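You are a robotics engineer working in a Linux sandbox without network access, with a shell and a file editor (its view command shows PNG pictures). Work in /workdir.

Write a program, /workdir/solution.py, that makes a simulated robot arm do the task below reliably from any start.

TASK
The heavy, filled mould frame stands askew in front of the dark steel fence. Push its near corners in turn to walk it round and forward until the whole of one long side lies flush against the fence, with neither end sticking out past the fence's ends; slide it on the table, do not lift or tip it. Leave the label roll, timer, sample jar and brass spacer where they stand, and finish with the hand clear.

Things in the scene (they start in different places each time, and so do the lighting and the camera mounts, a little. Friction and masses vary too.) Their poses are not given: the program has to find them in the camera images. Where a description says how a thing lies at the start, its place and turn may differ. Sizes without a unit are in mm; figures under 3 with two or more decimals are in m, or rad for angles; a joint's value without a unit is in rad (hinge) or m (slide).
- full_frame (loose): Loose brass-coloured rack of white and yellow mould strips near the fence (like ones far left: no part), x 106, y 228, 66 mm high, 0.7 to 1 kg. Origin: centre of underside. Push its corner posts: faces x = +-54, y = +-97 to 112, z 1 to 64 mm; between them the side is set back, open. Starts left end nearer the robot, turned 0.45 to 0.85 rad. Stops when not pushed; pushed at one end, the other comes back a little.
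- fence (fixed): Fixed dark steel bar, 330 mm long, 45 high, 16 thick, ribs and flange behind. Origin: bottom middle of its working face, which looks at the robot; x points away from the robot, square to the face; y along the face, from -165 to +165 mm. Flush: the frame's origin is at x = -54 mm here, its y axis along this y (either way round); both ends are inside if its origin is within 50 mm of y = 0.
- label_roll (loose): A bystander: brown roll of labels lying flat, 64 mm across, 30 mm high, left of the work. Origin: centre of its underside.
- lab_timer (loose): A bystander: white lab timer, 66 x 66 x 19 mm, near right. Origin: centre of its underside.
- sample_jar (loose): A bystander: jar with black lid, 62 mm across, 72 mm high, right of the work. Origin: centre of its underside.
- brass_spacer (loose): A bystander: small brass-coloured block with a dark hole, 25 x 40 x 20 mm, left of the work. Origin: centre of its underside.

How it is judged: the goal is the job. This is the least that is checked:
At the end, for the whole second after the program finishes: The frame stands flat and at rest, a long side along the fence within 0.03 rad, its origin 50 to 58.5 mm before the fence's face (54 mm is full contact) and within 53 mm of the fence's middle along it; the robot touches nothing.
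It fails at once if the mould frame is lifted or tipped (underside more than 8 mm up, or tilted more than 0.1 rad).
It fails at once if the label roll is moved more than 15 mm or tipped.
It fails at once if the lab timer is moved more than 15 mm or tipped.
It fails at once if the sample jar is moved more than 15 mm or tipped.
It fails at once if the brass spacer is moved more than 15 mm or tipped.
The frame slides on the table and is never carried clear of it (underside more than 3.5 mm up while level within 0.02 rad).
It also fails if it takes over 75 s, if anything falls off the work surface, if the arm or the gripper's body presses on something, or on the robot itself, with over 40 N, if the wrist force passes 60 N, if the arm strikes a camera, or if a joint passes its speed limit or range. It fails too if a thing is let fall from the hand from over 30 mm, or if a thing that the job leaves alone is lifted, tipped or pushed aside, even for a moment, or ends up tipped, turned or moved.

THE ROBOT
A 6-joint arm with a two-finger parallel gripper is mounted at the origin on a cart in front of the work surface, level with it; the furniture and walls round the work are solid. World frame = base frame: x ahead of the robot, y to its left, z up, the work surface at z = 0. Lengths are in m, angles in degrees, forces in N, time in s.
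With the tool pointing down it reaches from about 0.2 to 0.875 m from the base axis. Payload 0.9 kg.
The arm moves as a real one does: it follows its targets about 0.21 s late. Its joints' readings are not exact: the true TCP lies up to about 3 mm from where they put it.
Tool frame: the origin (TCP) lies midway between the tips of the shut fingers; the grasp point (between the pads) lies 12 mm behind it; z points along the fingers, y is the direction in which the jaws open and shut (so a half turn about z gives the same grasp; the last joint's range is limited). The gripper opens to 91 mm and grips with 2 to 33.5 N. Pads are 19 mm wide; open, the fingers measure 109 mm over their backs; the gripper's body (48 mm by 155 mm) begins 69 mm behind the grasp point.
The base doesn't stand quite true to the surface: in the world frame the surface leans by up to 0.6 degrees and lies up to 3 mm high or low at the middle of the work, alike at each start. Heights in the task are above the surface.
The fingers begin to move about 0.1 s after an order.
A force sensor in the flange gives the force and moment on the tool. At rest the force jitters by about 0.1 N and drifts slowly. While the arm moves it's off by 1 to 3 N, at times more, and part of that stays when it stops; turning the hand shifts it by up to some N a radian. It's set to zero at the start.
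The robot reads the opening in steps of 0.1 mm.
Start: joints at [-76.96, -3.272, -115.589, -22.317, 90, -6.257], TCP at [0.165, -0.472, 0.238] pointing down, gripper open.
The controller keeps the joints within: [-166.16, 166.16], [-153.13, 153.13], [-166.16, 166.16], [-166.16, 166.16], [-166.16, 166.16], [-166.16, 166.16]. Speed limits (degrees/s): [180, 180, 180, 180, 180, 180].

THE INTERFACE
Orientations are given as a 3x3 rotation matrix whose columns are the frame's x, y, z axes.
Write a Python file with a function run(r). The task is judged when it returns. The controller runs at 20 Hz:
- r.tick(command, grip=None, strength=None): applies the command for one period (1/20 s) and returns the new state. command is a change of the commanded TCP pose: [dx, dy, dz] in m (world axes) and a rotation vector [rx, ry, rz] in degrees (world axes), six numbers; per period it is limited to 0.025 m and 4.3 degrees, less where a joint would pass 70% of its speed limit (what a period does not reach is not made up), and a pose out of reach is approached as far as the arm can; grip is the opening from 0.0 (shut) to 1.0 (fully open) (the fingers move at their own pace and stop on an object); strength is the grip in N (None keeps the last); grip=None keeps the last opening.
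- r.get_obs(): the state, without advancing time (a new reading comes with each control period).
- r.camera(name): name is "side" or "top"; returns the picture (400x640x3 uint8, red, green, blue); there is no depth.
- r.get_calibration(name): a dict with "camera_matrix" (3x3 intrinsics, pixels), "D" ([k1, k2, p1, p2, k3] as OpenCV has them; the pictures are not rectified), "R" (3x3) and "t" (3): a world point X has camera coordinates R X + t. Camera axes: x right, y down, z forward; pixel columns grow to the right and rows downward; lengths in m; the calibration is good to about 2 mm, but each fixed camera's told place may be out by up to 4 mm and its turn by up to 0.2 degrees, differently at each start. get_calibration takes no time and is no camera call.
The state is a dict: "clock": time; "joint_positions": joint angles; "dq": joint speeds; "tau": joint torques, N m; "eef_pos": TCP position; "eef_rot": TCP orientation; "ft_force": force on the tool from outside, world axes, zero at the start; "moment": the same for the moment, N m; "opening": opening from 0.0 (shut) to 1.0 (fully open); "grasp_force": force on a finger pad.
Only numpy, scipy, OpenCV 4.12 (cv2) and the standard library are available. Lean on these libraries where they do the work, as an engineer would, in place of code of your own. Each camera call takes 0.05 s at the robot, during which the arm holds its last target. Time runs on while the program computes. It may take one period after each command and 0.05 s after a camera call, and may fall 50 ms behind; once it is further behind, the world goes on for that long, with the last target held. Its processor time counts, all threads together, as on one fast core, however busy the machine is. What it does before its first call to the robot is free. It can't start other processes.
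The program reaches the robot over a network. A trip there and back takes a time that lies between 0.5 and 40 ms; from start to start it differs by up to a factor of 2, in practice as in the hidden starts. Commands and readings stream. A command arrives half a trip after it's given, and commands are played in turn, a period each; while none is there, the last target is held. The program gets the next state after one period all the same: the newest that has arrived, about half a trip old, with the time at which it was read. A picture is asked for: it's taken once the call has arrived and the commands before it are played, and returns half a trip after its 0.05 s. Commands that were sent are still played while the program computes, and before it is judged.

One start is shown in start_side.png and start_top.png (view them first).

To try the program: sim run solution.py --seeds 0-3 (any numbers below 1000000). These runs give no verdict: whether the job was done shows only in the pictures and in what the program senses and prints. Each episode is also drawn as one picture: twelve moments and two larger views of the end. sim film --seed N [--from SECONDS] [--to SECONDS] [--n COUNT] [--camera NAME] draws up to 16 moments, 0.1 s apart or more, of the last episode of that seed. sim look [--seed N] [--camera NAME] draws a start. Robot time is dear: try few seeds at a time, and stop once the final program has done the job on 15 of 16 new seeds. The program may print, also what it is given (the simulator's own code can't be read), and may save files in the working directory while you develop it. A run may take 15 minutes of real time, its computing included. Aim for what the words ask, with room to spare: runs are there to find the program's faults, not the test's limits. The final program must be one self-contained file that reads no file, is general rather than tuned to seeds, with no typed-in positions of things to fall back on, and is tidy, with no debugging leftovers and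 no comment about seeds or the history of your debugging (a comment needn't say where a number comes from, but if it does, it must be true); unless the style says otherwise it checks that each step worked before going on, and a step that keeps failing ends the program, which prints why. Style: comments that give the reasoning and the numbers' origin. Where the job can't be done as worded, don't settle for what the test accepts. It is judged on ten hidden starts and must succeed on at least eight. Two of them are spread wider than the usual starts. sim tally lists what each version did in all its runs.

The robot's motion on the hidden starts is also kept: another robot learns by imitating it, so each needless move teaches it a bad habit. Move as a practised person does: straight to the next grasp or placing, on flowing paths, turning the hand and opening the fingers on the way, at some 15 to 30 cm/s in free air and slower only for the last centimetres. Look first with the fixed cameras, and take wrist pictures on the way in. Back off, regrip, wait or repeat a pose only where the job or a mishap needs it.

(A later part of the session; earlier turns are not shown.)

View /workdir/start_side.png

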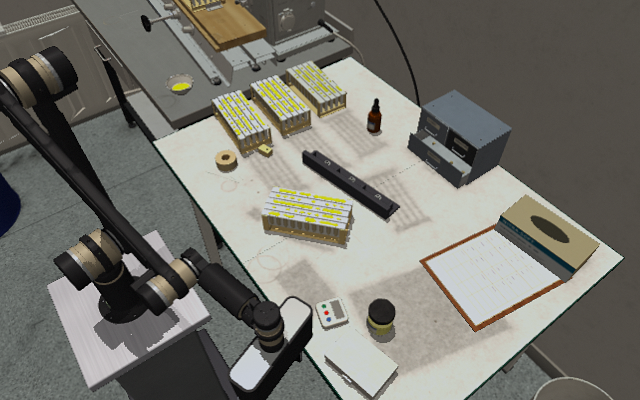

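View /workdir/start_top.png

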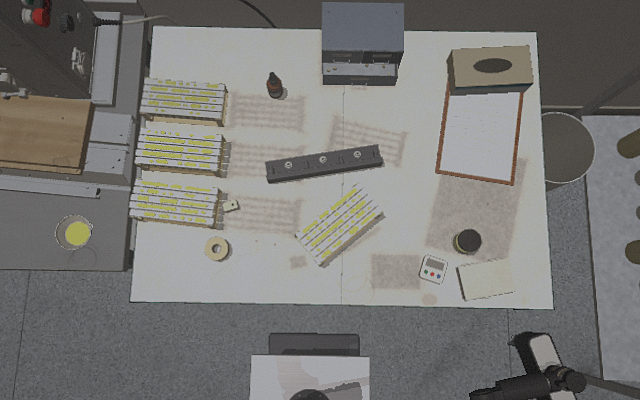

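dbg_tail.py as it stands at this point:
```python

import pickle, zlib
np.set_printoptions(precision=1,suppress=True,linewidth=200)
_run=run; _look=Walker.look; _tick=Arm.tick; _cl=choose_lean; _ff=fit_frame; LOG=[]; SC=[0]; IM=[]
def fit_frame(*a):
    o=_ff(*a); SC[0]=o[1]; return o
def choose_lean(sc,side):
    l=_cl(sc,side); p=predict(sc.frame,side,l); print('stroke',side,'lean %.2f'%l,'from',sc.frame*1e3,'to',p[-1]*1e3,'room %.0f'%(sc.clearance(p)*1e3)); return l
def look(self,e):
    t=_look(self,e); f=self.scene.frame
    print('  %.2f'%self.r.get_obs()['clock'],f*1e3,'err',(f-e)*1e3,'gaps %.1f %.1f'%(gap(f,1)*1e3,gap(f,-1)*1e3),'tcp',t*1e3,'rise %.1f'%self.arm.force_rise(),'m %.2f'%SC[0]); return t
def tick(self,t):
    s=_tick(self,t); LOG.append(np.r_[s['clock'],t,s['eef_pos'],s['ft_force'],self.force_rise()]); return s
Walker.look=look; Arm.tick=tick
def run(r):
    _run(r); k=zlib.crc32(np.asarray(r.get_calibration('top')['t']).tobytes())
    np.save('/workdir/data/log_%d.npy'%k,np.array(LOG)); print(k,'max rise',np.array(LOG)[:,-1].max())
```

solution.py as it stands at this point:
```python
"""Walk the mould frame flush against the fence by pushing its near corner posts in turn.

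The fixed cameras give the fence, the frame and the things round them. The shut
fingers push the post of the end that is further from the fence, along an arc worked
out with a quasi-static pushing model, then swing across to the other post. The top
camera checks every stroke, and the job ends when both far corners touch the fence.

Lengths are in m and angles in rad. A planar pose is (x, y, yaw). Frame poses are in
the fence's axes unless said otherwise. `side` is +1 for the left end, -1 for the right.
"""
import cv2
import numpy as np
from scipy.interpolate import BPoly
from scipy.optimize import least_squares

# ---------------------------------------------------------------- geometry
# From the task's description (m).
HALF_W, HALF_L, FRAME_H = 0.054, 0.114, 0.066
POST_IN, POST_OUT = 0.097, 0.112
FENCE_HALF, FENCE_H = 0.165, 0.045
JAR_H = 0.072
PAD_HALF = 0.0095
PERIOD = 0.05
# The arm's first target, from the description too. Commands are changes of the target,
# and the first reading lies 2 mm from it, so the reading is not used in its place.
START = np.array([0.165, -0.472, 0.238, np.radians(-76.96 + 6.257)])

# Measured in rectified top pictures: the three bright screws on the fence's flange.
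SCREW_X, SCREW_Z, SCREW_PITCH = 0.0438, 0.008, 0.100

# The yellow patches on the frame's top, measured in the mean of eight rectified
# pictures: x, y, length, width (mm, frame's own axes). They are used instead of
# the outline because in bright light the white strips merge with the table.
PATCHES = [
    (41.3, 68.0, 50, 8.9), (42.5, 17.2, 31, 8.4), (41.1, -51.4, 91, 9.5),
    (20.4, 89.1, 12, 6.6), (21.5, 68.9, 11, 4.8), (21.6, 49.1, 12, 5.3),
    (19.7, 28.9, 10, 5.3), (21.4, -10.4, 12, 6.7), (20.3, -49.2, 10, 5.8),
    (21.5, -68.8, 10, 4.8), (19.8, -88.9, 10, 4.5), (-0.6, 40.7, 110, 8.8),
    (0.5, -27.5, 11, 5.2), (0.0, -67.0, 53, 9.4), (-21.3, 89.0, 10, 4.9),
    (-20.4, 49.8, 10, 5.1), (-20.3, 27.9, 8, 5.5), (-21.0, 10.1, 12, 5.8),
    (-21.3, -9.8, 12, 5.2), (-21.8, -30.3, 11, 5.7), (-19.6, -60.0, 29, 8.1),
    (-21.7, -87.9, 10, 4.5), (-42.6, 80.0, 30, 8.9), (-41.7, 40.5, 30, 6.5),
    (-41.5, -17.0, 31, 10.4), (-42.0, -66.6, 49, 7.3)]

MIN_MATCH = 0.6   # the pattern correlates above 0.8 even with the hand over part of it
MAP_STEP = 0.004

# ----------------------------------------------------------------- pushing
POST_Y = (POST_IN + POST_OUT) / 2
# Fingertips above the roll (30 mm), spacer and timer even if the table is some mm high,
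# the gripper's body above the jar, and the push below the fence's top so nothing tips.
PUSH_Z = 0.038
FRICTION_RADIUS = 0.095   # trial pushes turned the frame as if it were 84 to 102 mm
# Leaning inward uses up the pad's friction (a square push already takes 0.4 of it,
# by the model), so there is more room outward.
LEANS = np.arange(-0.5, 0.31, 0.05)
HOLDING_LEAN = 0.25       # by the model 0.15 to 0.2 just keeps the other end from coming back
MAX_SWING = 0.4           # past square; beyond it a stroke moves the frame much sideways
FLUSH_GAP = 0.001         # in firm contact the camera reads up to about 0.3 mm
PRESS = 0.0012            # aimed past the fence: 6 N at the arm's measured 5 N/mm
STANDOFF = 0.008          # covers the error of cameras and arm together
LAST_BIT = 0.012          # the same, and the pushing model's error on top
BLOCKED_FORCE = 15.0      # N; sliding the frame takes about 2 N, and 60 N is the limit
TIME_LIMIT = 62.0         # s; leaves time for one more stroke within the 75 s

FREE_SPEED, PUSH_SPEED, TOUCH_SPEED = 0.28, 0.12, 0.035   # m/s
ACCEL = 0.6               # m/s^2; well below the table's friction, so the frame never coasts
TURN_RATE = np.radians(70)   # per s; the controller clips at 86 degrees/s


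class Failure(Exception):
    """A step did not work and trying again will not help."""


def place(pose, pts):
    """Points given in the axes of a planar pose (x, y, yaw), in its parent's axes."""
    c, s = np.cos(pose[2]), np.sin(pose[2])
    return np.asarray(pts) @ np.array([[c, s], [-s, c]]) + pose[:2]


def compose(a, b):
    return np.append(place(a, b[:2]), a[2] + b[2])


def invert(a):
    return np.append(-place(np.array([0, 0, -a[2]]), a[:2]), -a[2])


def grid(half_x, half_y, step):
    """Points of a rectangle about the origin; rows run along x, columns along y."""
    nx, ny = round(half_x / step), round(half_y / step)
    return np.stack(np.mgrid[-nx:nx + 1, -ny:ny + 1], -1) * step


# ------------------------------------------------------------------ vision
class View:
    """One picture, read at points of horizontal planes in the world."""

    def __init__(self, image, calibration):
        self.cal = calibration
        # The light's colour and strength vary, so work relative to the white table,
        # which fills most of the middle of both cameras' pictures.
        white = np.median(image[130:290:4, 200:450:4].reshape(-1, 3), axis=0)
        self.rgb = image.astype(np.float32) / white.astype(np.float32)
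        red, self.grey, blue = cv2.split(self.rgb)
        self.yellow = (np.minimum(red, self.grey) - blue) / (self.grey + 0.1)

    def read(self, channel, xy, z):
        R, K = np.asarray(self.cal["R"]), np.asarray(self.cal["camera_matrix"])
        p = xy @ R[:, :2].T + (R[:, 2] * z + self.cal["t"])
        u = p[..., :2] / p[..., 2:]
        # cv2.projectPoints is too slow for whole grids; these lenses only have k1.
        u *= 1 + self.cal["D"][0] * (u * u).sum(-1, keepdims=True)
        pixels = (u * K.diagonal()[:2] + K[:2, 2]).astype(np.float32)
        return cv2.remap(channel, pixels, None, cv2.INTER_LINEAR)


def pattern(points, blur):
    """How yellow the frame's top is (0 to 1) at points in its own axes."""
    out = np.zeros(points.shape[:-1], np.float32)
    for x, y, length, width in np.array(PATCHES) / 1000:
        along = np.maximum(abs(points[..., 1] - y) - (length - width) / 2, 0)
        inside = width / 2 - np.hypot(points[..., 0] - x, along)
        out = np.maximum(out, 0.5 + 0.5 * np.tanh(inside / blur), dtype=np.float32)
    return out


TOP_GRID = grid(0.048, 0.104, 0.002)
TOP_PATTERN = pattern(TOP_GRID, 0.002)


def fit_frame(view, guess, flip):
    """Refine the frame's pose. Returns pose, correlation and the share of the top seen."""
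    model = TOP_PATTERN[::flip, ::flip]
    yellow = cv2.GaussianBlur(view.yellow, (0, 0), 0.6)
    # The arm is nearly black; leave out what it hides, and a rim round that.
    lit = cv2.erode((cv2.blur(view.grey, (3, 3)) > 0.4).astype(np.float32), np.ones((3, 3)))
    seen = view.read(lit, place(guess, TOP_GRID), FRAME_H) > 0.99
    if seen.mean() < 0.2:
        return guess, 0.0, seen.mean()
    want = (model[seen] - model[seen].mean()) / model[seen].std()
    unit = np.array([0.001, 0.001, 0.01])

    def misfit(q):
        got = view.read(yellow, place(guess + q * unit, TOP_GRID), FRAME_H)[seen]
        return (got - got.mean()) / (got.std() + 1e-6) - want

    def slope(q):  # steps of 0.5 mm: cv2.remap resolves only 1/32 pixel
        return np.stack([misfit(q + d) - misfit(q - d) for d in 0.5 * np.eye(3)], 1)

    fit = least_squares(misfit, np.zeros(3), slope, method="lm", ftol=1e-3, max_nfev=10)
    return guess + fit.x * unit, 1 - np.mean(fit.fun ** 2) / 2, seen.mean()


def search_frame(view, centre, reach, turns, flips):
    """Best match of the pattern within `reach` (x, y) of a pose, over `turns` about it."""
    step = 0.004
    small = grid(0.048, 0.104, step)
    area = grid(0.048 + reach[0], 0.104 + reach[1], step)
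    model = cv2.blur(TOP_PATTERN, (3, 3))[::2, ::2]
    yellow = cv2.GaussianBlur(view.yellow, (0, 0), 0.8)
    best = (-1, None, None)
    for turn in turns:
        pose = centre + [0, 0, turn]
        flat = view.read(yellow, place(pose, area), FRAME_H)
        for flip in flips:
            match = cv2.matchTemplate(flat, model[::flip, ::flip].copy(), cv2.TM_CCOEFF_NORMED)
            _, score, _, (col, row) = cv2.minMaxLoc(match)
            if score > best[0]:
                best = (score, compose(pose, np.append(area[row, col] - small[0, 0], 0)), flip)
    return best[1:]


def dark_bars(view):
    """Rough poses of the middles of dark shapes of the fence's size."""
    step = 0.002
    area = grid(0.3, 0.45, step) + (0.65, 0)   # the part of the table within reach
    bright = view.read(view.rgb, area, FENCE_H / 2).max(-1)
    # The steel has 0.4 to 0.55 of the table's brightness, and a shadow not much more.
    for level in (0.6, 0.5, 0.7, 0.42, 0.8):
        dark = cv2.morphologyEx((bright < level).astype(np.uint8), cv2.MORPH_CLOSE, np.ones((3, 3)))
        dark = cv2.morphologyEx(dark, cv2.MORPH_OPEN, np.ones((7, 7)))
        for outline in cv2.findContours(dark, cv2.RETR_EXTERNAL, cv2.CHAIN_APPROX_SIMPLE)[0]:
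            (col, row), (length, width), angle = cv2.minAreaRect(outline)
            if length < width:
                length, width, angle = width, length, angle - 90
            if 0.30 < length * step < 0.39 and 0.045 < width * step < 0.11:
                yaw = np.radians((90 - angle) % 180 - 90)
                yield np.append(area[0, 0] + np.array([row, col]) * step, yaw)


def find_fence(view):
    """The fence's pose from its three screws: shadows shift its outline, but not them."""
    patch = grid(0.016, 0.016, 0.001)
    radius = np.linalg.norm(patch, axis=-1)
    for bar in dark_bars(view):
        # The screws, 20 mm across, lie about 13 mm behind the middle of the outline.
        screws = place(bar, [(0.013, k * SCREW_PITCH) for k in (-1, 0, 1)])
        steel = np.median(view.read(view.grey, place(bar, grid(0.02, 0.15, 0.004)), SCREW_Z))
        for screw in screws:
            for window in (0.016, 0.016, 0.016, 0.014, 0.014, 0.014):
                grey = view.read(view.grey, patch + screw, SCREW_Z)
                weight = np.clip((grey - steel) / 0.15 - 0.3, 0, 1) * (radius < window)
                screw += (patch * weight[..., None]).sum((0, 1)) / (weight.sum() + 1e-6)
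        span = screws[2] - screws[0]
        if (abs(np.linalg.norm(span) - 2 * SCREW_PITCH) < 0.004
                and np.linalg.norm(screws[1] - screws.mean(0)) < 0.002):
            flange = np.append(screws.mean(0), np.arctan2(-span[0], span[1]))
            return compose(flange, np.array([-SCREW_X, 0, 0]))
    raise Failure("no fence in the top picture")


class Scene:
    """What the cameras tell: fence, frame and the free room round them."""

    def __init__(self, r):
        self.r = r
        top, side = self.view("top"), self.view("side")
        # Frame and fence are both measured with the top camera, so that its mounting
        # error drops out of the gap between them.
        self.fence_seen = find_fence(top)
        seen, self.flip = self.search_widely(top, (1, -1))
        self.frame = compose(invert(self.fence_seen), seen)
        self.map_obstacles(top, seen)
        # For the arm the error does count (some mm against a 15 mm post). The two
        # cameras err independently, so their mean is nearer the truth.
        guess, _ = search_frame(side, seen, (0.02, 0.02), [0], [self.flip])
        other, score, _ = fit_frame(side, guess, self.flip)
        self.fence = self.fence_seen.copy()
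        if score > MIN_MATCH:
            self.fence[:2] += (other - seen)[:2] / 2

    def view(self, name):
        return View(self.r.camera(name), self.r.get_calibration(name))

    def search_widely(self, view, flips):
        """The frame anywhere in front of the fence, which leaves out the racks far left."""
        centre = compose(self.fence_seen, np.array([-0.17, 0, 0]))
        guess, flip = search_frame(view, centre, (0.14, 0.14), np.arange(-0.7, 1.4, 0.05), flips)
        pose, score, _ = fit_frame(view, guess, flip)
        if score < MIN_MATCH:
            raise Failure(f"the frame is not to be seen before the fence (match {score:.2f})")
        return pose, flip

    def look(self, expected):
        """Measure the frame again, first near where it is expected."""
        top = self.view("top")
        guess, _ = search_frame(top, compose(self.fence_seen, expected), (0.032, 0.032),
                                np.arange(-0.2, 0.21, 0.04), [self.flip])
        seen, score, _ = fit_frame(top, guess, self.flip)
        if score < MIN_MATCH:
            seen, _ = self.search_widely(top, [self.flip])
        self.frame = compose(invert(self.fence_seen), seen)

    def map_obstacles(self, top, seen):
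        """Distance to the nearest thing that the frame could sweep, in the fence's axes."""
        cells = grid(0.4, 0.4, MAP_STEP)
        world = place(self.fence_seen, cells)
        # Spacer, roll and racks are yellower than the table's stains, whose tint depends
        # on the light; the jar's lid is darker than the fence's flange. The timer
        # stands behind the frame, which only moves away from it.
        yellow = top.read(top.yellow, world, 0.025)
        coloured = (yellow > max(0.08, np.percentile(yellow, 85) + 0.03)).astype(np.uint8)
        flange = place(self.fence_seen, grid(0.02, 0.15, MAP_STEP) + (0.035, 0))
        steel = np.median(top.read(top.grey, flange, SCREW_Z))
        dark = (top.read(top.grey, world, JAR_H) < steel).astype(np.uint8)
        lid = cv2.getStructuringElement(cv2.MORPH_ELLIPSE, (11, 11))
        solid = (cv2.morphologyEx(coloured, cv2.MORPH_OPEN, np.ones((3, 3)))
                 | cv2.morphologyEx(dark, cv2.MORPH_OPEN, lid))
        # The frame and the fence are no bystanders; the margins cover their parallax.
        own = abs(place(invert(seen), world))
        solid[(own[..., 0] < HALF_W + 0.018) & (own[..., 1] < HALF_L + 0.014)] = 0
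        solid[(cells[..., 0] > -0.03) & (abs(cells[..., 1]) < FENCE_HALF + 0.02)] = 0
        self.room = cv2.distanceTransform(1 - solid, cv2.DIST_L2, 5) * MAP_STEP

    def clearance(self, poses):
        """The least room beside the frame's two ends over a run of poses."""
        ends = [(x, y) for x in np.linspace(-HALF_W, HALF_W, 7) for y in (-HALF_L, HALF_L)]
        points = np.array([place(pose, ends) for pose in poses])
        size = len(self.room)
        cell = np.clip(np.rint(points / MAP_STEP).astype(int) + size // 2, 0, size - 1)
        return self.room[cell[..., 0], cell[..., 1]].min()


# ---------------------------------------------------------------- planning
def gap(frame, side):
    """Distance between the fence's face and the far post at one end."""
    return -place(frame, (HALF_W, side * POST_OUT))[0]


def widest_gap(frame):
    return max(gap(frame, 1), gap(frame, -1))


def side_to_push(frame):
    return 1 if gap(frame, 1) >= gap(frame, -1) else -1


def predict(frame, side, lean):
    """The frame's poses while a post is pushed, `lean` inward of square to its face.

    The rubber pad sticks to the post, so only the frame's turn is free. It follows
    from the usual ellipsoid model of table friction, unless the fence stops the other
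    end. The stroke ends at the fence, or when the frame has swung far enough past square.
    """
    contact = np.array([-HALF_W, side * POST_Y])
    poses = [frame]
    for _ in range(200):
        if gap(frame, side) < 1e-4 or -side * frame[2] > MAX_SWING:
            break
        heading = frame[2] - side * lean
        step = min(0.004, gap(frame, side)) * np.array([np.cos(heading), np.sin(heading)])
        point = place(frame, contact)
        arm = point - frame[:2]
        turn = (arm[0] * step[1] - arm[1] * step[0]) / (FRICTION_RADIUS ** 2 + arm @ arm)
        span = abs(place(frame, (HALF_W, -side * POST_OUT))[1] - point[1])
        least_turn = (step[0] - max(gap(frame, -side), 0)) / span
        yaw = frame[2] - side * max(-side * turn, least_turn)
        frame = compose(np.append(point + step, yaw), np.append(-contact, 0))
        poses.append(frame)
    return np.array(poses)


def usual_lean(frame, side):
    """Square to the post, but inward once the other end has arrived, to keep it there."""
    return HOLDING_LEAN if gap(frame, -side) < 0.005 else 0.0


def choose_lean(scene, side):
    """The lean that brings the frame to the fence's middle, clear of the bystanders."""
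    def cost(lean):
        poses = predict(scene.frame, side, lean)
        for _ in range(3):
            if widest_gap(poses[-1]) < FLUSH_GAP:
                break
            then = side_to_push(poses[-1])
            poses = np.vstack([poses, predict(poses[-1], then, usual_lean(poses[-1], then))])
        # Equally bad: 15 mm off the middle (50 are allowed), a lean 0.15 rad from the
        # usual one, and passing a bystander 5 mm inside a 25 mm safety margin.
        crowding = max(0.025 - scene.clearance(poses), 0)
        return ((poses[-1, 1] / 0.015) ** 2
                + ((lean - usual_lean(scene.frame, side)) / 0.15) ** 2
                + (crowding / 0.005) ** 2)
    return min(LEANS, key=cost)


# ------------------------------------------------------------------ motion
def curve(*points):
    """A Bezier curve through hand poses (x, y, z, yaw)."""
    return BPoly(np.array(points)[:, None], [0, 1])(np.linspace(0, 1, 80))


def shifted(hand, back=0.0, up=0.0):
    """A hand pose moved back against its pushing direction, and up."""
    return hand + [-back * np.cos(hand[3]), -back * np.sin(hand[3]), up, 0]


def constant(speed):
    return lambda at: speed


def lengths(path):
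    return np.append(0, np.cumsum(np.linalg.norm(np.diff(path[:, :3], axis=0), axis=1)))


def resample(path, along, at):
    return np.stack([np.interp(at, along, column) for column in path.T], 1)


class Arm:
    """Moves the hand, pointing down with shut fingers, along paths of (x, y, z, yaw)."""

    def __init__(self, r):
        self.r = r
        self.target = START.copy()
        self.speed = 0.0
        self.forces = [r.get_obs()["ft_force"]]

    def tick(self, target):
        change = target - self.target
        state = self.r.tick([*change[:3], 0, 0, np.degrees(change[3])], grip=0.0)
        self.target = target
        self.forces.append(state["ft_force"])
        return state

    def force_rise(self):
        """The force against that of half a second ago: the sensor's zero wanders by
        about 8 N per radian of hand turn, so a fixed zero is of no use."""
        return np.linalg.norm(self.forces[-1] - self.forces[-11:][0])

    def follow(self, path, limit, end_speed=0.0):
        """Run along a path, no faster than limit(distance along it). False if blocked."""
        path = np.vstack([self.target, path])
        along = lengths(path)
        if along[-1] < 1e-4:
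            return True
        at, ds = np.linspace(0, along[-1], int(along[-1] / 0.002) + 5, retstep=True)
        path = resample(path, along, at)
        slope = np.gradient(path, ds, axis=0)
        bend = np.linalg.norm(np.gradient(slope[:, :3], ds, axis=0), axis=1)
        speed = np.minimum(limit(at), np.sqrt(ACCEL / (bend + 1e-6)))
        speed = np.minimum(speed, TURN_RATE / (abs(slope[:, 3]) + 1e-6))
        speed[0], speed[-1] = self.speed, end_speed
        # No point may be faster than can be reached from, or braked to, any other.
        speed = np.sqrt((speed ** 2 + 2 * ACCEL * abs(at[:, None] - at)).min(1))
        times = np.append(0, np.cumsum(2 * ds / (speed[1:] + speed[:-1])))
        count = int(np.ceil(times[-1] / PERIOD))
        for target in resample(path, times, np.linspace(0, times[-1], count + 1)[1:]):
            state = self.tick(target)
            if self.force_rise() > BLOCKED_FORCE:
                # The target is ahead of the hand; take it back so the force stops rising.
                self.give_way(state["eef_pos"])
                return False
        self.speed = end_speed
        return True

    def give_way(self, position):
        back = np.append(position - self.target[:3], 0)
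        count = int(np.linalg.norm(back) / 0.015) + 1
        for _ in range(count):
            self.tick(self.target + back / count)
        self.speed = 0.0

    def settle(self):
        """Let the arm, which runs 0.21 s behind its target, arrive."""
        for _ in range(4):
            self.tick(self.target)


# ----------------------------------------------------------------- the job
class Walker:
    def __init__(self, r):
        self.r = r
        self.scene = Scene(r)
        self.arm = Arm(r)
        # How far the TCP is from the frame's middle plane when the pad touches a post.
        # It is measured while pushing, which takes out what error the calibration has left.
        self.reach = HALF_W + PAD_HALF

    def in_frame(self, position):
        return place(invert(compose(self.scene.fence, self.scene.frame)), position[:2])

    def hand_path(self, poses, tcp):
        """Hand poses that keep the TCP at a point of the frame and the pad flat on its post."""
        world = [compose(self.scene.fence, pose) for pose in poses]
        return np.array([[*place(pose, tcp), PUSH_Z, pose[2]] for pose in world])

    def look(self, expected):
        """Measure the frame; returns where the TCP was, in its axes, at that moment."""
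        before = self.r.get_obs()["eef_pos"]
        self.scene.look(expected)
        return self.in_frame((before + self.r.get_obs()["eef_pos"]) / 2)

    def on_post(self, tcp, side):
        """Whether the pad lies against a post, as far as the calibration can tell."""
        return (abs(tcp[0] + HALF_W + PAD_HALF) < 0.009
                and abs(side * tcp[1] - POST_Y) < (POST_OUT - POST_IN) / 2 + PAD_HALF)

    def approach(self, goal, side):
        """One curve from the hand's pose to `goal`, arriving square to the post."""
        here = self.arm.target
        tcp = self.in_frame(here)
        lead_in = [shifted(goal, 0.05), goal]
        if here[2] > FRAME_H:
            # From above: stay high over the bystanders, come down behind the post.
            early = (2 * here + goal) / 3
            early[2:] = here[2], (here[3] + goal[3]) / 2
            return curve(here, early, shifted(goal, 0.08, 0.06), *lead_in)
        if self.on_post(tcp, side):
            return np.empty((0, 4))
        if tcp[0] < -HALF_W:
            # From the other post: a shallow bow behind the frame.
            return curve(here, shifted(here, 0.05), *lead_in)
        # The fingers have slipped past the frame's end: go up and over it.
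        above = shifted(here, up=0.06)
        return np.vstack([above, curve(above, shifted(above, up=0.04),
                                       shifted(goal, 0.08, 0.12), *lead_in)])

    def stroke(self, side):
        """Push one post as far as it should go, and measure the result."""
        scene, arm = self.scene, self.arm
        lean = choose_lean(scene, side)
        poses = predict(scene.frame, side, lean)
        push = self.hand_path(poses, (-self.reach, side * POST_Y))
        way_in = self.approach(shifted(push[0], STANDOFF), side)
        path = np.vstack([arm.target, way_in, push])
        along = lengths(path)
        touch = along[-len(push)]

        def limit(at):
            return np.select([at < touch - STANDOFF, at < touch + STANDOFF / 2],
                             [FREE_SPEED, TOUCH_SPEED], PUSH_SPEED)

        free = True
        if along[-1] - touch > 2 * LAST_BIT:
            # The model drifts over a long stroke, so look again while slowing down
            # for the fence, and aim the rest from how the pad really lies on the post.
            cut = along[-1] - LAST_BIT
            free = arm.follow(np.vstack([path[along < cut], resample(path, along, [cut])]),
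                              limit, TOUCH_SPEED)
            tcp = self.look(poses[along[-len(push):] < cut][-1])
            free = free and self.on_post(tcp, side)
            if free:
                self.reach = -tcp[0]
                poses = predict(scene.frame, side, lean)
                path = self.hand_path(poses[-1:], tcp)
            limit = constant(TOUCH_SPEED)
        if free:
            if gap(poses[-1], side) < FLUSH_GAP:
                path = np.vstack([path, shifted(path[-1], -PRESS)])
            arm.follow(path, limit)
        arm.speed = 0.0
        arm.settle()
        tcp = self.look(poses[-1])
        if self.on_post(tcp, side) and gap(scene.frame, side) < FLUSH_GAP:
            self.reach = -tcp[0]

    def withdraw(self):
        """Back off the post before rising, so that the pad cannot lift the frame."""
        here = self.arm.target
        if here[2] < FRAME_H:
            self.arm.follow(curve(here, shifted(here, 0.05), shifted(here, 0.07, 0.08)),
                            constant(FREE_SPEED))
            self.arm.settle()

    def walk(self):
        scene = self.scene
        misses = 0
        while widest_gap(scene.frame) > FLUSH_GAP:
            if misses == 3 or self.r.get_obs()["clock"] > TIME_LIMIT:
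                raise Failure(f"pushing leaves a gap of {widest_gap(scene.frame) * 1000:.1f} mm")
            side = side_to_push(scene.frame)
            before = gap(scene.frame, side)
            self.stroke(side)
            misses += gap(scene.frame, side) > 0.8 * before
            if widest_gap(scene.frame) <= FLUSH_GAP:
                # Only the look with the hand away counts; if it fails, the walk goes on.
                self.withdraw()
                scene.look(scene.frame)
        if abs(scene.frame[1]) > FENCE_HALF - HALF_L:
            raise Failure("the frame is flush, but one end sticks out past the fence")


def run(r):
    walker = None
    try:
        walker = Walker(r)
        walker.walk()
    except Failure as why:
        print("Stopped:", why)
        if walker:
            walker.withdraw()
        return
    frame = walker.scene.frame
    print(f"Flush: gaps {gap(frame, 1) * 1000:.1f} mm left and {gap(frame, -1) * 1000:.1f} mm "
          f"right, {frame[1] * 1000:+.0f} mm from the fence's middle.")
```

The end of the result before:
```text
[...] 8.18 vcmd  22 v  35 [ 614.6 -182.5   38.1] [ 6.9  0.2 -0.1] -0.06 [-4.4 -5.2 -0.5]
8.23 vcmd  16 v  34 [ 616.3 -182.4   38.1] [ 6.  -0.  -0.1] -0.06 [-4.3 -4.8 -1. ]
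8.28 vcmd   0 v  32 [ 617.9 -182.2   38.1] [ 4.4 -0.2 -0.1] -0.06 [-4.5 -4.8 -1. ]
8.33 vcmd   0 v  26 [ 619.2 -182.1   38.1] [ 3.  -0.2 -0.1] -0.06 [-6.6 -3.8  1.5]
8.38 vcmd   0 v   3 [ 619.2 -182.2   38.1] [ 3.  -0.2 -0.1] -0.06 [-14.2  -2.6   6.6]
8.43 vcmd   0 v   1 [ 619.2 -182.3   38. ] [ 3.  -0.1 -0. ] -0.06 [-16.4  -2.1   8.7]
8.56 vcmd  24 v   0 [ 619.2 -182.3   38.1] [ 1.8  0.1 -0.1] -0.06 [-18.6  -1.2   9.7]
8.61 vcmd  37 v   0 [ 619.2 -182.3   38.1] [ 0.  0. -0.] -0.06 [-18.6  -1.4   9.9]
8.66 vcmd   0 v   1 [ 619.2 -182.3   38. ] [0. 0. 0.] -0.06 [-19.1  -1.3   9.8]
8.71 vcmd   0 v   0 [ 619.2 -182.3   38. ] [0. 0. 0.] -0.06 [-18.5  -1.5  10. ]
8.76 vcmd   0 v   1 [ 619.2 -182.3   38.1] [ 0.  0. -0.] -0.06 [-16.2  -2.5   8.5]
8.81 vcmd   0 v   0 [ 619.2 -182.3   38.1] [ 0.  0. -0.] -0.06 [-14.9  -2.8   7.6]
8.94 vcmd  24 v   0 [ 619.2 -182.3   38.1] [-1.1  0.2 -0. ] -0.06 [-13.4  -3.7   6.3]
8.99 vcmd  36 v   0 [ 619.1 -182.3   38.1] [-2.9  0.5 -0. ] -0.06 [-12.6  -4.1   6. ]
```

```bash
cd /workdir; python3 - <<'E'
s=open('solution.py').read()
def between(a,b,new):
    global s
    i=s.index(a);j=s.index(b,i);s=s[:i]+new+s[j:]
between("# Leaning inward uses up","FREE_SPEED, PUSH",'''LEANS = np.arange(-0.5, 0.61, 0.05)   # directions tried, inward of square to the post
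MAX_SWING = 0.4           # past square; beyond it a stroke moves the frame much sideways
FLUSH_GAP = 0.001         # in firm contact the camera reads up to about 0.3 mm
PRESS = 0.0013            # aimed past the fence: 6.5 N at the arm's measured 5 N/mm
STANDOFF = 0.008          # covers the error of cameras and arm together
BLOCKED_FORCE = 18.0      # N; sliding the frame takes about 2 N, and 60 N is the limit
TIME_LIMIT = 62.0         # s; leaves time for one more stroke within the 75 s

''')
s=s.replace("def predict(frame, side, lean):","def predict(frame, side, lean, short=0.0):")
s=s.replace('''The stroke ends at the fence, or when the frame has swung far enough past square.''','''The stroke ends `short` of the fence, or when the frame has swung far enough.''')
s=s.replace('''        if gap(frame, side) < 1e-4 or''','''        to_go = gap(frame, side) - short
        if to_go < 1e-4 or''').replace("min(0.004, gap(frame, side))","min(0.004, to_go)")
between("def usual_lean","def choose_lean",'''def most_lean(frame, side):
    """In trials the pad held on long strokes at 0.15 rad inward and slid at 0.3. A slide
    of 4 mm keeps it on the post, so a short stroke may lean much more."""
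    return min(0.15 + 0.004 / max(gap(frame, side), 0.001), LEANS[-1])


def usual_lean(frame, side):
    """Square to the post; but once the other end is near the fence, inward, because a
    push aimed nearer the frame's middle keeps that end from coming back."""
    return most_lean(frame, side) if gap(frame, -side) < 0.03 else 0.0


''')
s=s.replace("def choose_lean(scene, side):","def choose_lean(scene, side, short):").replace("        poses = predict(scene.frame, side, lean)\n        for _","        poses = predict(scene.frame, side, lean, short)\n        for _")
s=s.replace("min(LEANS, key=cost)","min(LEANS[LEANS <= most_lean(scene.frame, side)], key=cost)")
s=s.replace("        self.speed = 0.0\n        self.forces","        self.forces")
between("    def force_rise","# ----------------------------------------------------------------- the job",'''    def resistance(self):
        """How much the force against the push, or from below, rose in the last half second.
        The sensor's zero wanders by about 8 N per radian of hand turn, so a fixed zero
        is of no use."""
        rise = self.forces[-1] - self.forces[-11:][0]
        yaw = self.target[3]
        return max(-rise[0] * np.cos(yaw) - rise[1] * np.sin(yaw), rise[2])

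    def follow(self, path, slow=()):
        """Run along a path from rest to rest, or until something blocks the hand.

        `slow` lists stretches as (from, to, speed), by distance along the path.
        """
        along = lengths(path)
        at, ds = np.linspace(0, along[-1], int(along[-1] / 0.002) + 5, retstep=True)
        path = resample(path, along, at)
        slope = np.gradient(path, ds, axis=0)
        bend = np.linalg.norm(np.gradient(slope[:, :3], ds, axis=0), axis=1)
        speed = np.minimum(FREE_SPEED, np.sqrt(ACCEL / (bend + 1e-6)))
        speed = np.minimum(speed, TURN_RATE / (abs(slope[:, 3]) + 1e-6))
        for start, end, limit in slow:
            speed = np.where((at >= start) & (at <= end), np.minimum(speed, limit), speed)
        speed[[0, -1]] = 0
        # No point may be faster than can be reached from, or braked to, any other.
        speed = np.sqrt((speed ** 2 + 2 * ACCEL * abs(at[:, None] - at)).min(1))
        times = np.append(0, np.cumsum(2 * ds / (speed[1:] + speed[:-1])))
        count = int(np.ceil(times[-1] / PERIOD))
        for target in resample(path, times, np.linspace(0, times[-1], count + 1)[1:]):
            state = self.tick(target)
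            if self.resistance() > BLOCKED_FORCE:
                self.give_way(state["eef_pos"])
                break
        self.arrive()

    def give_way(self, position):
        """The target runs ahead of the hand; take it back so that the force stops rising."""
        back = np.append(position - self.target[:3], 0)
        count = int(np.linalg.norm(back) / 0.015) + 1
        for _ in range(count):
            self.tick(self.target + back / count)

    def arrive(self):
        """Let the arm, which is 0.21 s behind its target, slow to under 10 mm/s."""
        last = self.r.get_obs()["eef_pos"]
        for waited in range(1, 11):
            now = self.tick(self.target)["eef_pos"]
            if waited >= 3 and np.linalg.norm(now - last) < 0.01 * PERIOD:
                return
            last = now


''')
between("class Walker","def run(r)",'''class Walker:
    def __init__(self, r):
        self.r = r
        self.scene = Scene(r)
        self.arm = Arm(r)
        # How far the TCP is from the frame's middle plane when the pad touches a post.
        # Measuring it after a stroke takes the calibration's error out of the next one.
        self.reach = HALF_W + PAD_HALF
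        self.reach_measured = False

    def in_frame(self, hand):
        """A hand pose as a planar pose in the frame's axes."""
        return compose(invert(compose(self.scene.fence, self.scene.frame)), hand[[0, 1, 3]])

    def hand_path(self, poses, side):
        """Hand poses that keep the pad flat on a post while the frame passes through `poses`."""
        world = [compose(self.scene.fence, pose) for pose in poses]
        return np.array([[*place(pose, (-self.reach, side * POST_Y)), PUSH_Z, pose[2]]
                         for pose in world])

    def approach(self, goal, side):
        """One curve from the hand's pose to `goal`, arriving square to the post."""
        here = self.arm.target
        x, y, _ = self.in_frame(here)
        lead_in = [shifted(goal, 0.05), goal]
        if here[2] > FRAME_H:
            # From above: stay high over the bystanders, come down behind the post.
            early = (2 * here + goal) / 3
            early[2:] = here[2], (here[3] + goal[3]) / 2
            return curve(here, early, shifted(goal, 0.08, 0.06), *lead_in)
        if x > -HALF_W + 0.005:
            # The fingers have slipped past the frame's end: go up and over it.
            above = shifted(here, up=0.06)
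            return np.vstack([here, curve(above, shifted(above, up=0.04),
                                          shifted(goal, 0.08, 0.12), *lead_in)])
        if abs(side * y - POST_Y) < 0.005:
            return here[None]   # already at this post
        # A shallow bow behind the frame, the deeper the further it has to go.
        depth = np.clip(abs(side * y - POST_Y) / 4, 0.015, 0.05)
        return curve(here, shifted(here, depth), shifted(goal, depth), goal)

    def stroke(self, side):
        """Push one post as far as it should go, and measure the result."""
        scene = self.scene
        # Until the reach is measured, the fence may be some mm nearer than it looks.
        short = 0.0 if self.reach_measured else min(STANDOFF, gap(scene.frame, side) / 2)
        poses = predict(scene.frame, side, choose_lean(scene, side, short), short)
        push = self.hand_path(poses, side)
        seating = gap(poses[-1], side) < FLUSH_GAP / 2
        if seating:
            # Pressing a little inward also swings the other end home about this corner.
            end = push[-1].copy()
            end[:2] = place(end[[0, 1, 3]], (PRESS, -side * PRESS))
            push = np.vstack([push, end])
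        path = np.vstack([self.approach(shifted(push[0], STANDOFF), side), push])
        touch, total = lengths(path)[[-len(push), -1]]
        # Slow where the pad meets the post, and where the post meets the fence.
        slow = [(touch, total, PUSH_SPEED), (touch - STANDOFF, touch + STANDOFF / 4, TOUCH_SPEED)]
        if seating:
            slow.append((total - STANDOFF, total, TOUCH_SPEED))
        self.arm.follow(path, slow)
        before = scene.frame
        scene.look(poses[-1])
        if gap(scene.frame, side) < gap(before, side) - FLUSH_GAP / 2:
            self.measure_reach(side)

    def measure_reach(self, side):
        """The pad still touches the post that it has just moved, unless it slid off."""
        x, y, turn = self.in_frame(np.append(self.r.get_obs()["eef_pos"], self.arm.target[3]))
        # A pad turned against the post touches at its edge, and so stands further off.
        reach = -x - abs(turn) * (POST_OUT - POST_IN) / 2
        if abs(side * y - POST_Y) < PAD_HALF and abs(reach - HALF_W - PAD_HALF) < STANDOFF:
            self.reach, self.reach_measured = reach, True

    def withdraw(self):
        """Back off the post before rising, so that the pad cannot lift the frame."""
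        here = self.arm.target
        if here[2] < FRAME_H:
            self.arm.follow(curve(here, shifted(here, 0.05), shifted(here, 0.07, 0.08)))

    def walk(self):
        scene = self.scene
        misses = 0
        while True:
            if widest_gap(scene.frame) < FLUSH_GAP:
                self.withdraw()
                scene.look(scene.frame)
                # Some slack, so that noise alone does not send the hand back.
                if widest_gap(scene.frame) < 1.5 * FLUSH_GAP:
                    break
            if misses == 4 or self.r.get_obs()["clock"] > TIME_LIMIT:
                raise Failure(f"pushing leaves a gap of {widest_gap(scene.frame) * 1000:.1f} mm")
            side = side_to_push(scene.frame)
            before = gap(scene.frame, side)
            self.stroke(side)
            misses += gap(scene.frame, side) > 0.8 * before
        if abs(scene.frame[1]) > FENCE_HALF - HALF_L:
            raise Failure("the frame is flush, but one end sticks out past the fence")


''')
between("def constant(speed)","def lengths","")
open('solution.py','w').write(s)
E
cat > dbg_tail.py <<'E'

import pickle, zlib
np.set_printoptions(precision=1,suppress=True,linewidth=200)
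_run=run; _st=Walker.stroke; _tick=Arm.tick; _cl=choose_lean; _ff=fit_frame; LOG=[]; SC=[0,0]; IM=[]
def fit_frame(*a):
    o=_ff(*a); SC[0]=o[1]; return o
def choose_lean(sc,side,sh):
    l=_cl(sc,side,sh); p=predict(sc.frame,side,l,sh); SC[1]=(l,p[-1],sc.clearance(p))
    if not LOG: print('start',sc.frame*1e3,'fence',sc.fence*1e3,'off',(sc.fence-sc.fence_seen)[:2]*1e3,'m %.2f'%SC[0])
    return l
def stroke(self,side):
    _st(self,side); f=self.scene.frame; l,e,room=SC[1]; o=self.r.get_obs()
    print('%+d %.2f t=%.1f'%(side,l,o['clock']),f*1e3,'err',(f-e)*1e3,'gaps %.1f %.1f'%(gap(f,1)*1e3,gap(f,-1)*1e3),'tcp',self.in_frame(np.append(o['eef_pos'],self.arm.target[3]))*1e3,'F %.1f'%self.arm.resistance(),'m %.2f room %.0f'%(SC[0],room*1e3))
def tick(self,t):
    s=_tick(self,t); LOG.append(np.r_[s['clock'],t,s['eef_pos'],s['ft_force'],self.resistance()]); return s
Walker.stroke=stroke; Arm.tick=tick
def run(r):
    _run(r); k=zlib.crc32(np.asarray(r.get_calibration('top')['t']).tobytes())
    np.save('/workdir/data/log_%d.npy'%k,np.array(LOG)); print(k,'max rise %.1f'%np.array(LOG)[:,-1].max())
E
cat solution.py dbg_tail.py > dbg.py; sim run dbg.py --seeds 3-7
```

```text
seed 3: ran (10.65 s, 0.1 s of it while the program computed)
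  peaks (forces smoothed over 0.04 s; joint_speed as a share of its limit): {'wrist_N': 15.82, 'joint_speed': 0.24}
  printed:
    start [-182.6  -16.4  513.1] fence [718.7 -26.7  33.6] off [0.8 1.1] m 0.95
    +1 -0.10 t=5.1 [-106.8  -31.9 -459.8] err [ -11.     2.4 -125.7] gaps 8.7 108.1 tcp [-66.   99.6 125.7] F -0.6 m 0.89 room 124
    -1 0.15 t=8.0 [-54.2 -11.1   0.7] err [-0.3 -5.2  0.3] gaps 0.3 0.2 tcp [ -66.5 -100.    -0.3] F 9.8 m 0.85 room 140
    Flush: gaps 0.3 mm left and 0.3 mm right, -11 mm from the fence's middle.
    1151863074 max rise 12.7
seed 4: ran (12.26 s, 0.11 s of it while the program computed)
  peaks (forces smoothed over 0.04 s; joint_speed as a share of its limit): {'wrist_N': 9.53, 'joint_speed': 0.22}
  printed:
    start [-163.9  -19.2  517.1] fence [ 729.  -115.3 -170.9] off [ 1.8 -0.4] m 0.96
    +1 -0.10 t=4.8 [ -97.1  -31.3 -303. ] err [-11.   -0.5 -73.6] gaps 12.2 79.0 tcp [-61.6 104.7  73.6] F 1.4 m 0.92 room 67
    -1 0.20 t=7.6 [-56.5 -10.4  24.1] err [-2.5 -2.5 24.1] gaps 5.2 -0.2 tcp [ -61.2 -100.4  -24.1] F 4.1 m 0.88 room 64
    +1 0.60 t=9.6 [-54.  -11.9  -5.3] err [-0.   3.  -6.3] gaps -0.6 0.5 tcp [-61.9 102.    6.3] F 4.7 m 0.90 room 84
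    Flush: gaps -0.3 mm left and 0.4 mm right, -12 mm from the fence's middle.
    3605659177 max rise 7.4
seed 5: ran (10.88 s, 0.15 s of it while the program computed)
  peaks (forces smoothed over 0.04 s; joint_speed as a share of its limit): {'wrist_N': 16.31, 'joint_speed': 0.23}
  printed:
    start [-183.4  -19.2  466.9] fence [747.4 -76.7 -88.3] off [0.9 2. ] m 0.96
    +1 -0.15 t=5.1 [-113.9  -31.3 -508. ] err [ -13.     2.7 -114. ] gaps 12.3 121.2 tcp [-63.2 102.1 114. ] F -0.1 m 0.93 room 117
    -1 0.15 t=8.1 [-53.9  -9.    1. ] err [ 0.  -4.5  0.8] gaps 0.1 -0.2 tcp [ -64.3 -100.9   -0.8] F 7.2 m 0.87 room 119
    Flush: gaps -0.1 mm left and 0.3 mm right, -9 mm from the fence's middle.
    2956923854 max rise 12.2
seed 6: ran (14.03 s, 0.09 s of it while the program computed)
  peaks (forces smoothed over 0.04 s; joint_speed as a share of its limit): {'wrist_N': 19.11, 'joint_speed': 0.22}
  printed:
    start [-151.7   -5.5  582. ] fence [742.6 -49.1 -49.5] off [2.  3.1] m 0.95
    +1 -0.05 t=4.9 [ -81.8  -14.1 -232.2] err [  -8.     1.3 -124.6] gaps 3.4 55.0 tcp [-68.5  97.6 124.6] F -0.5 m 0.87 room 108
    -1 0.20 t=7.4 [-55.2  -0.1  11.7] err [-1.2 -4.9 11.5] gaps 2.5 -0.1 tcp [-69.6 -99.7 -11.5] F 11.3 m 0.84 room 122
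    +1 0.60 t=9.4 [-54.4  -0.8  -5.3] err [-0.5  1.5 -6.1] gaps -0.1 1.0 tcp [-69.2 103.    6.1] F 1.9 m 0.88 room 127
    -1 0.60 t=11.3 [-54.4  -0.4   3.4] err [-0.4 -0.5  4.2] gaps 0.8 -0.0 tcp [ -69.6 -103.6   -4.2] F 6.2 m 0.85 room 125
    Flush: gaps 0.6 mm left and 0.6 mm right, -1 mm from the fence's middle.
    2614123662 max rise 14.9
seed 7: ran (12.6 s, 0.13 s of it while the program computed)
  peaks (forces smoothed over 0.04 s; joint_speed as a share of its limit): {'wrist_N': 24.72, 'joint_speed': 0.3}
  printed:
    start [-175.9    7.1  779.6] fence [ 649.4  -30.2 -110.6] off [-1.5  1.7] m 0.95
    +1 0.05 t=5.2 [ -77.7   -5.9 -154.6] err [ -10.3    0.  -105.8] gaps 7.1 41.6 tcp [-64.4  99.7 105.8] F -0.1 m 0.91 room 76
    -1 0.20 t=7.5 [-57.3   5.6  24.6] err [-2.9 -2.9 20.7] gaps 6.0 0.5 tcp [ -65.2 -100.8  -20.7] F 14.1 m 0.88 room 102
    +1 0.60 t=7.9 [-57.3   5.6  24.5] err [-3.2  5.2 24.3] gaps 6.0 0.5 tcp [ -65.2 -100.9  -20.6] F 12.0 m 0.88 room 104
    +1 0.60 t=10.0 [-54.7   3.9   0.5] err [-0.7  3.4  0.3] gaps 0.8 0.7 tcp [-64.7 101.7  -0.3] F 4.6 m 0.91 room 104
    Flush: gaps 0.8 mm left and 0.7 mm right, +4 mm from the fence's middle.
    3395292659 max rise 18.2
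seed 3 drawn, picture: /workdir/pics/film_17_3.png
seed 4 drawn, picture: /workdir/pics/film_17_4.png
seed 5 drawn, picture: /workdir/pics/film_17_5.png
seed 6 drawn, picture: /workdir/pics/film_17_6.png
seed 7 drawn, picture: /workdir/pics/film_17_7.png
5 run
```

```bash
cd /workdir; python3 - <<'E'
s=open('solution.py').read()
def rep(a,b):
    global s
    assert a in s,a
    s=s.replace(a,b)
rep("FRICTION_RADIUS = 0.095   # trial pushes turned the frame as if it were 84 to 102 mm","FRICTION_RADIUS = 0.083   # of the frame on the table; trial pushes gave about 80 to 100 mm")
rep("# in firm contact the camera reads up to about 0.3 mm","# in firm contact the camera reads within about 0.6 mm of zero")
rep("BLOCKED_FORCE = 18.0      # N; sliding the frame takes about 2 N, and 60 N is the limit","SEATED_FORCE = 5.0        # N; sliding the frame takes only 2 to 3 N\nBLOCKED_FORCE = 18.0      # N; leaves room for the arm's lag below the 60 N limit")
rep('''        self.forces = [r.get_obs()["ft_force"]]
''','''        self.forces = []
''')
rep('''        count = int(np.ceil(times[-1] / PERIOD))
''','''        count = int(np.ceil(times[-1] / PERIOD))
        self.forces = []
''')
rep('''        x, y, turn = self.in_frame(np.append(self.r.get_obs()["eef_pos"], self.arm.target[3]))
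        # A pad turned against the post touches at its edge, and so stands further off.
        reach = -x - abs(turn) * (POST_OUT - POST_IN) / 2
        if abs(side * y - POST_Y) < PAD_HALF and abs(reach - HALF_W - PAD_HALF) < STANDOFF:
            self.reach, self.reach_measured = reach, True
''','''        x, y = self.in_frame(self.r.get_obs()["eef_pos"])
        if abs(side * y - POST_Y) < 0.012 and abs(x + HALF_W + PAD_HALF) < 1.5 * STANDOFF:
            self.reach, self.reach_measured = -x, True
''')
rep('''    def in_frame(self, hand):
        """A hand pose as a planar pose in the frame's axes."""
        return compose(invert(compose(self.scene.fence, self.scene.frame)), hand[[0, 1, 3]])''','''    def in_frame(self, position):
        """A world position as (x, y) in the frame's axes."""
        return place(invert(compose(self.scene.fence, self.scene.frame)), position[:2])''')
rep("x, y, _ = self.in_frame(here)","x, y = self.in_frame(here)")
rep('''            self.measure_reach(side)
''','''            self.measure_reach(side)
        if self.arm.resistance() > SEATED_FORCE and abs(gap(scene.frame, side)) < 1.5 * FLUSH_GAP:
            scene.zero_gap(side)
''')
rep('''    def map_obstacles(''','''    def zero_gap(self, side):
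        """This end was felt to touch, so the gap seen there is the camera's error."""
        error = np.array([gap(self.frame, side), 0, 0])
        self.fence_seen, self.fence = compose(self.fence_seen, -error), compose(self.fence, -error)
        self.frame = self.frame + error

    def map_obstacles(''')
open('solution.py','w').write(s)
E
sed -i "s/self.in_frame(np.append(o\['eef_pos'\],self.arm.target\[3\]))/self.in_frame(o['eef_pos'])/" dbg_tail.py
cat >> dbg_tail.py <<'E'
_zg=Scene.zero_gap
def zg(self,side):
    print('   zero %.1f'%(gap(self.frame,side)*1e3)); _zg(self,side)
Scene.zero_gap=zg
E
cat solution.py dbg_tail.py > dbg.py; sim run dbg.py --seeds 10-15
```

```text
seed 10: ran (12.55 s, 0.08 s of it while the program computed)
  peaks (forces smoothed over 0.04 s; joint_speed as a share of its limit): {'wrist_N': 21.91, 'joint_speed': 0.25}
  printed:
    start [-167.7  -32.8  785.1] fence [ 709.7    2.6 -142.3] off [-0.2  3.1] m 0.95
    +1 -0.20 t=5.3 [ -93.6  -24.3 -296.4] err [ -3.1   4.9 -19.7] gaps 9.3 74.7 tcp [-62.2 100.8] F 0.9 m 0.91 room 76
       zero 0.2
    -1 0.20 t=7.9 [-55.5  -6.3  13.7] err [-1.  -5.7  8.8] gaps 3.1 -0.0 tcp [-64.1 -99.2] F 12.1 m 0.81 room 123
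    +1 0.60 t=9.9 [-54.   -7.2  -2.4] err [ 0.   1.8 -2.6] gaps -0.3 0.3 tcp [-64.5 102.9] F 4.0 m 0.90 room 123
    Flush: gaps -0.3 mm left and 0.3 mm right, -7 mm from the fence's middle.
    1306235397 max rise 12.1
seed 11: ran (12.4 s, 0.1 s of it while the program computed)
  peaks (forces smoothed over 0.04 s; joint_speed as a share of its limit): {'wrist_N': 18.07, 'joint_speed': 0.27}
  printed:
    start [-169.4  -26.2  809.2] fence [ 641.2  -83.2 -150.6] off [4.7 3.3] m 0.96
    +1 -0.15 t=5.1 [ -87.8  -23.3 -235.6] err [-1.   3.7  0.8] gaps 9.1 61.4 tcp [-62.2 102.4] F 0.3 m 0.87 room 136
       zero 0.4
    -1 0.20 t=7.6 [-56.9  -6.2  26.2] err [-1.1 -3.9 10. ] gaps 5.9 -0.0 tcp [ -63.3 -100.4] F 8.3 m 0.83 room 140
    +1 0.60 t=9.8 [-54.   -8.2   0.5] err [0.  3.1 0.3] gaps 0.1 -0.1 tcp [-63.3 101.7] F 4.5 m 0.87 room 138
    Flush: gaps -0.0 mm left and 0.0 mm right, -8 mm from the fence's middle.
    3954522816 max rise 8.3
seed 12: ran (12.54 s, 0.09 s of it while the program computed)
  peaks (forces smoothed over 0.04 s; joint_speed as a share of its limit): {'wrist_N': 16.17, 'joint_speed': 0.25}
  printed:
    start [-173.3  -28.3  496.7] fence [ 717.7  -51.9 -133.5] off [-1.7  0.8] m 0.96
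    +1 -0.20 t=5.1 [-108.1  -37.4 -411. ] err [-1.3  2.3  9.4] gaps 13.9 103.4 tcp [-61.2 104.8] F 0.2 m 0.92 room 105
       zero -0.2
    -1 0.15 t=7.9 [-55.7 -14.2  15.5] err [-0.3 -2.4  3. ] gaps 3.5 -0.0 tcp [ -63.  -102.5] F 7.9 m 0.86 room 105
       zero -0.0
    +1 0.60 t=9.9 [-54.3 -15.2  -2.3] err [-0.2  2.  -2.6] gaps -0.0 0.5 tcp [-63.6 103.5] F 6.4 m 0.91 room 131
    Flush: gaps 0.3 mm left and 0.4 mm right, -15 mm from the fence's middle.
    1442079618 max rise 7.9
seed 13: ran (10.82 s, 0.14 s of it while the program computed)
  peaks (forces smoothed over 0.04 s; joint_speed as a share of its limit): {'wrist_N': 17.27, 'joint_speed': 0.24}
  printed:
    start [-183.6   12.   450.1] fence [ 723.8 -101.8  -96.8] off [-1.9  1. ] m 0.96
    +1 -0.00 t=5.2 [-103.7  -26.9 -428.3] err [  0.4   3.5 -11.2] gaps 8.0 101.1 tcp [-64.1 101.3] F 0.0 m 0.90 room 80
       zero 0.2
    -1 0.15 t=8.0 [-54.1  -5.9   0.9] err [-0.1 -4.2  0.7] gaps 0.2 -0.0 tcp [ -65.9 -101.3] F 7.5 m 0.84 room 84
    Flush: gaps 0.1 mm left and 0.5 mm right, -6 mm from the fence's middle.
    3857549953 max rise 7.5
seed 14: ran (64.64 s, 0.14 s of it while the program computed)
  peaks (forces smoothed over 0.04 s; joint_speed as a share of its limit): {'wrist_N': 12.24, 'joint_speed': 0.26}
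  printed:
    start [-163.3  -10.   736.7] fence [743.  -36.7 144.9] off [ 0.2 -2.2] m 0.95
    +1 -0.10 t=5.0 [ -82.4  -14.4 -201.8] err [ 0.3  4.1 -6.7] gaps 7.1 52.0 tcp [-64.  100.5] F 0.7 m 0.85 room 152
       zero -0.6
    -1 0.20 t=7.5 [-58.3  -1.5  38.3] err [-2.8 -5.5 25.6] gaps 8.6 -0.0 tcp [-65.4 -97.5] F 5.5 m 0.84 room 164
    +1 0.60 t=9.7 [-54.6  -3.8  -6.7] err [-0.6  5.2 -6.8] gaps -0.1 1.3 tcp [-65.1  99. ] F 4.1 m 0.81 room 167
       zero -0.2
    -1 0.60 t=11.6 [-54.6  -3.7   5.3] err [-0.7 -1.2  6.1] gaps 1.2 -0.0 tcp [ -65.7 -102.7] F 5.8 m 0.82 room 169
    +1 0.60 t=13.6 [-54.6  -4.1  -4.5] err [-0.6  0.7 -4.6] gaps 0.1 1.1 tcp [-65.  102.8] F 4.3 m 0.82 room 172
       zero 0.0
    -1 0.60 t=15.5 [-54.6  -3.7   5.2] err [-0.6 -0.5  5.3] gaps 1.2 -0.0 tcp [ -65.7 -103.5] F 6.6 m 0.82 room 169
    +1 0.60 t=17.4 [-54.6  -4.1  -4.6] err [-0.6  0.7 -4.7] gaps 0.1 1.1 tcp [-65.  102.8] F 3.7 m 0.82 room 169
       zero 0.0
    -1 0.60 t=19.4 [-54.6  -3.7   5.1] err [-0.6 -0.6  5.2] gaps 1.1 -0.0 tcp [ -65.7 -103.5] F 6.5 m 0.82 room 169
    +1 0.60 t=21.3 [-54.6  -4.1  -4.5] err [-0.6  0.6 -4.6] gaps 0.1 1.1 tcp [-65.  102.8] F 3.9 m 0.82 room 169
       zero 0.0
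    -1 0.60 t=23.2 [-54.5  -3.6   4.7] err [-0.5 -0.5  4.8] gaps 1.1 -0.0 tcp [ -65.7 -103.6] F 6.7 m 0.82 room 169
    +1 0.60 t=25.2 [-54.6  -4.1  -4.5] err [-0.6  0.4 -4.6] gaps 0.1 1.1 tcp [-65. 103.] F 4.0 m 0.81 room 169
       zero -0.0
    -1 0.60 t=27.1 [-54.6  -3.7   5.1] err [-0.6 -0.5  5.2] gaps 1.1 -0.0 tcp [ -65.7 -103.5] F 5.8 m 0.82 room 169
    +1 0.60 t=29.1 [-54.6  -4.1  -4.5] err [-0.6  0.6 -4.6] gaps 0.1 1.1 tcp [-65.  102.9] F 4.0 m 0.82 room 169
       zero -0.0
    -1 0.60 t=31.0 [-54.6  -3.7   5.2] err [-0.6 -0.5  5.3] gaps 1.2 -0.0 tcp [ -65.7 -103.5] F 6.2 m 0.82 room 169
    +1 0.60 t=33.0 [-54.6  -4.1  -4.7] err [-0.6  0.7 -4.8] gaps 0.1 1.1 tcp [-65.1 102.8] F 4.0 m 0.82 room 169
       zero 0.0
    -1 0.60 t=34.9 [-54.6  -3.7   5.2] err [-0.6 -0.6  5.3] gaps 1.2 -0.0 tcp [ -65.7 -103.4] F 6.2 m 0.82 room 169
    +1 0.60 t=36.9 [-54.6  -4.1  -4.6] err [-0.6  0.7 -4.7] gaps 0.1 1.1 tcp [-65.  102.8] F 4.1 m 0.82 room 169
       zero 0.0
    -1 0.60 t=38.8 [-54.6  -3.7   5.1] err [-0.6 -0.6  5.2] gaps 1.1 -0.0 tcp [ -65.7 -103.5] F 6.1 m 0.82 room 169
    +1 0.60 t=40.7 [-54.6  -4.1  -4.3] err [-0.6  0.6 -4.4] gaps 0.1 1.1 tcp [-65.  102.9] F 3.8 m 0.82 room 169
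       zero 0.0
    -1 0.60 t=42.7 [-54.6  -3.7   5. ] err [-0.5 -0.5  5.1] gaps 1.1 -0.0 tcp [ -65.7 -103.6] F 5.9 m 0.82 room 169
    +1 0.60 t=44.6 [-54.6  -4.1  -4.6] err [-0.6  0.6 -4.7] gaps 0.1 1.1 tcp [-65.  102.9] F 3.6 m 0.81 room 169
       zero -0.0
    -1 0.60 t=46.5 [-54.6  -3.7   5.1] err [-0.6 -0.6  5.2] gaps 1.1 -0.0 tcp [ -65.7 -103.5] F 6.6 m 0.82 room 169
    +1 0.60 t=48.5 [-54.6  -4.1  -4.6] err [-0.6  0.6 -4.7] gaps 0.1 1.1 tcp [-65.  102.8] F 3.9 m 0.82 room 169
       zero -0.0
    -1 0.60 t=50.4 [-54.6  -3.7   5.3] err [-0.6 -0.6  5.4] gaps 1.2 -0.0 tcp [ -65.7 -103.4] F 6.6 m 0.82 room 169
    +1 0.60 t=52.4 [-54.6  -4.1  -4.5] err [-0.6  0.6 -4.7] gaps 0.1 1.1 tcp [-65.  102.9] F 4.1 m 0.82 room 169
       zero 0.0
    -1 0.60 t=54.3 [-54.6  -3.7   5.1] err [-0.6 -0.6  5.2] gaps 1.2 -0.0 tcp [ -65.7 -103.5] F 6.1 m 0.82 room 169
    +1 0.60 t=56.3 [-54.6  -4.1  -4.6] err [-0.6  0.6 -4.7] gaps 0.1 1.1 tcp [-65.  102.9] F 3.8 m 0.82 room 169
       zero 0.0
    -1 0.60 t=58.2 [-54.6  -3.7   5. ] err [-0.5 -0.5  5.1] gaps 1.1 -0.0 tcp [ -65.7 -103.5] F 6.6 m 0.82 room 169
    +1 0.60 t=60.2 [-54.6  -4.1  -4.6] err [-0.6  0.6 -4.7] gaps 0.1 1.1 tcp [-65.  102.9] F 4.2 m 0.82 room 169
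       zero -0.0
    -1 0.60 t=62.1 [-54.6  -3.7   5. ] err [-0.5 -0.5  5.1] gaps 1.1 -0.0 tcp [ -65.7 -103.5] F 6.3 m 0.82 room 169
    Stopped: pushing leaves a gap of 1.1 mm
    761382417 max rise 6.7
seed 15: ran (13.01 s, 0.09 s of it while the program computed)
  peaks (forces smoothed over 0.04 s; joint_speed as a share of its limit): {'wrist_N': 24.76, 'joint_speed': 0.28}
  printed:
    start [-165.6  -32.2  585.8] fence [ 697.2   68.9 -181.2] off [-0.5 -0.6] m 0.95
    +1 -0.20 t=5.5 [-100.6  -36.3 -349.9] err [-3.4  2.1 -0.3] gaps 11.4 88.2 tcp [-60.6 104.9] F 0.6 m 0.91 room 28
       zero 0.4
    -1 0.15 t=8.2 [-56.1 -15.3  18.6] err [-0.4 -2.6  2.9] gaps 4.2 -0.0 tcp [ -62.7 -102.8] F 14.0 m 0.82 room 24
    +1 0.60 t=10.4 [-53.8 -16.7  -1.3] err [ 0.3  2.2 -1.7] gaps -0.3 -0.1 tcp [-62.4 101.7] F 2.3 m 0.92 room 28
    Flush: gaps -0.7 mm left and 0.0 mm right, -17 mm from the fence's middle.
    1630536277 max rise 14.0
seed 10 drawn, picture: /workdir/pics/film_23_10.png
seed 11 drawn, picture: /workdir/pics/film_23_11.png
seed 12 drawn, picture: /workdir/pics/film_23_12.png
seed 13 drawn, picture: /workdir/pics/film_23_13.png
seed 14 drawn, picture: /workdir/pics/film_23_14.png
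seed 15 drawn, picture: /workdir/pics/film_23_15.png
6 run
```

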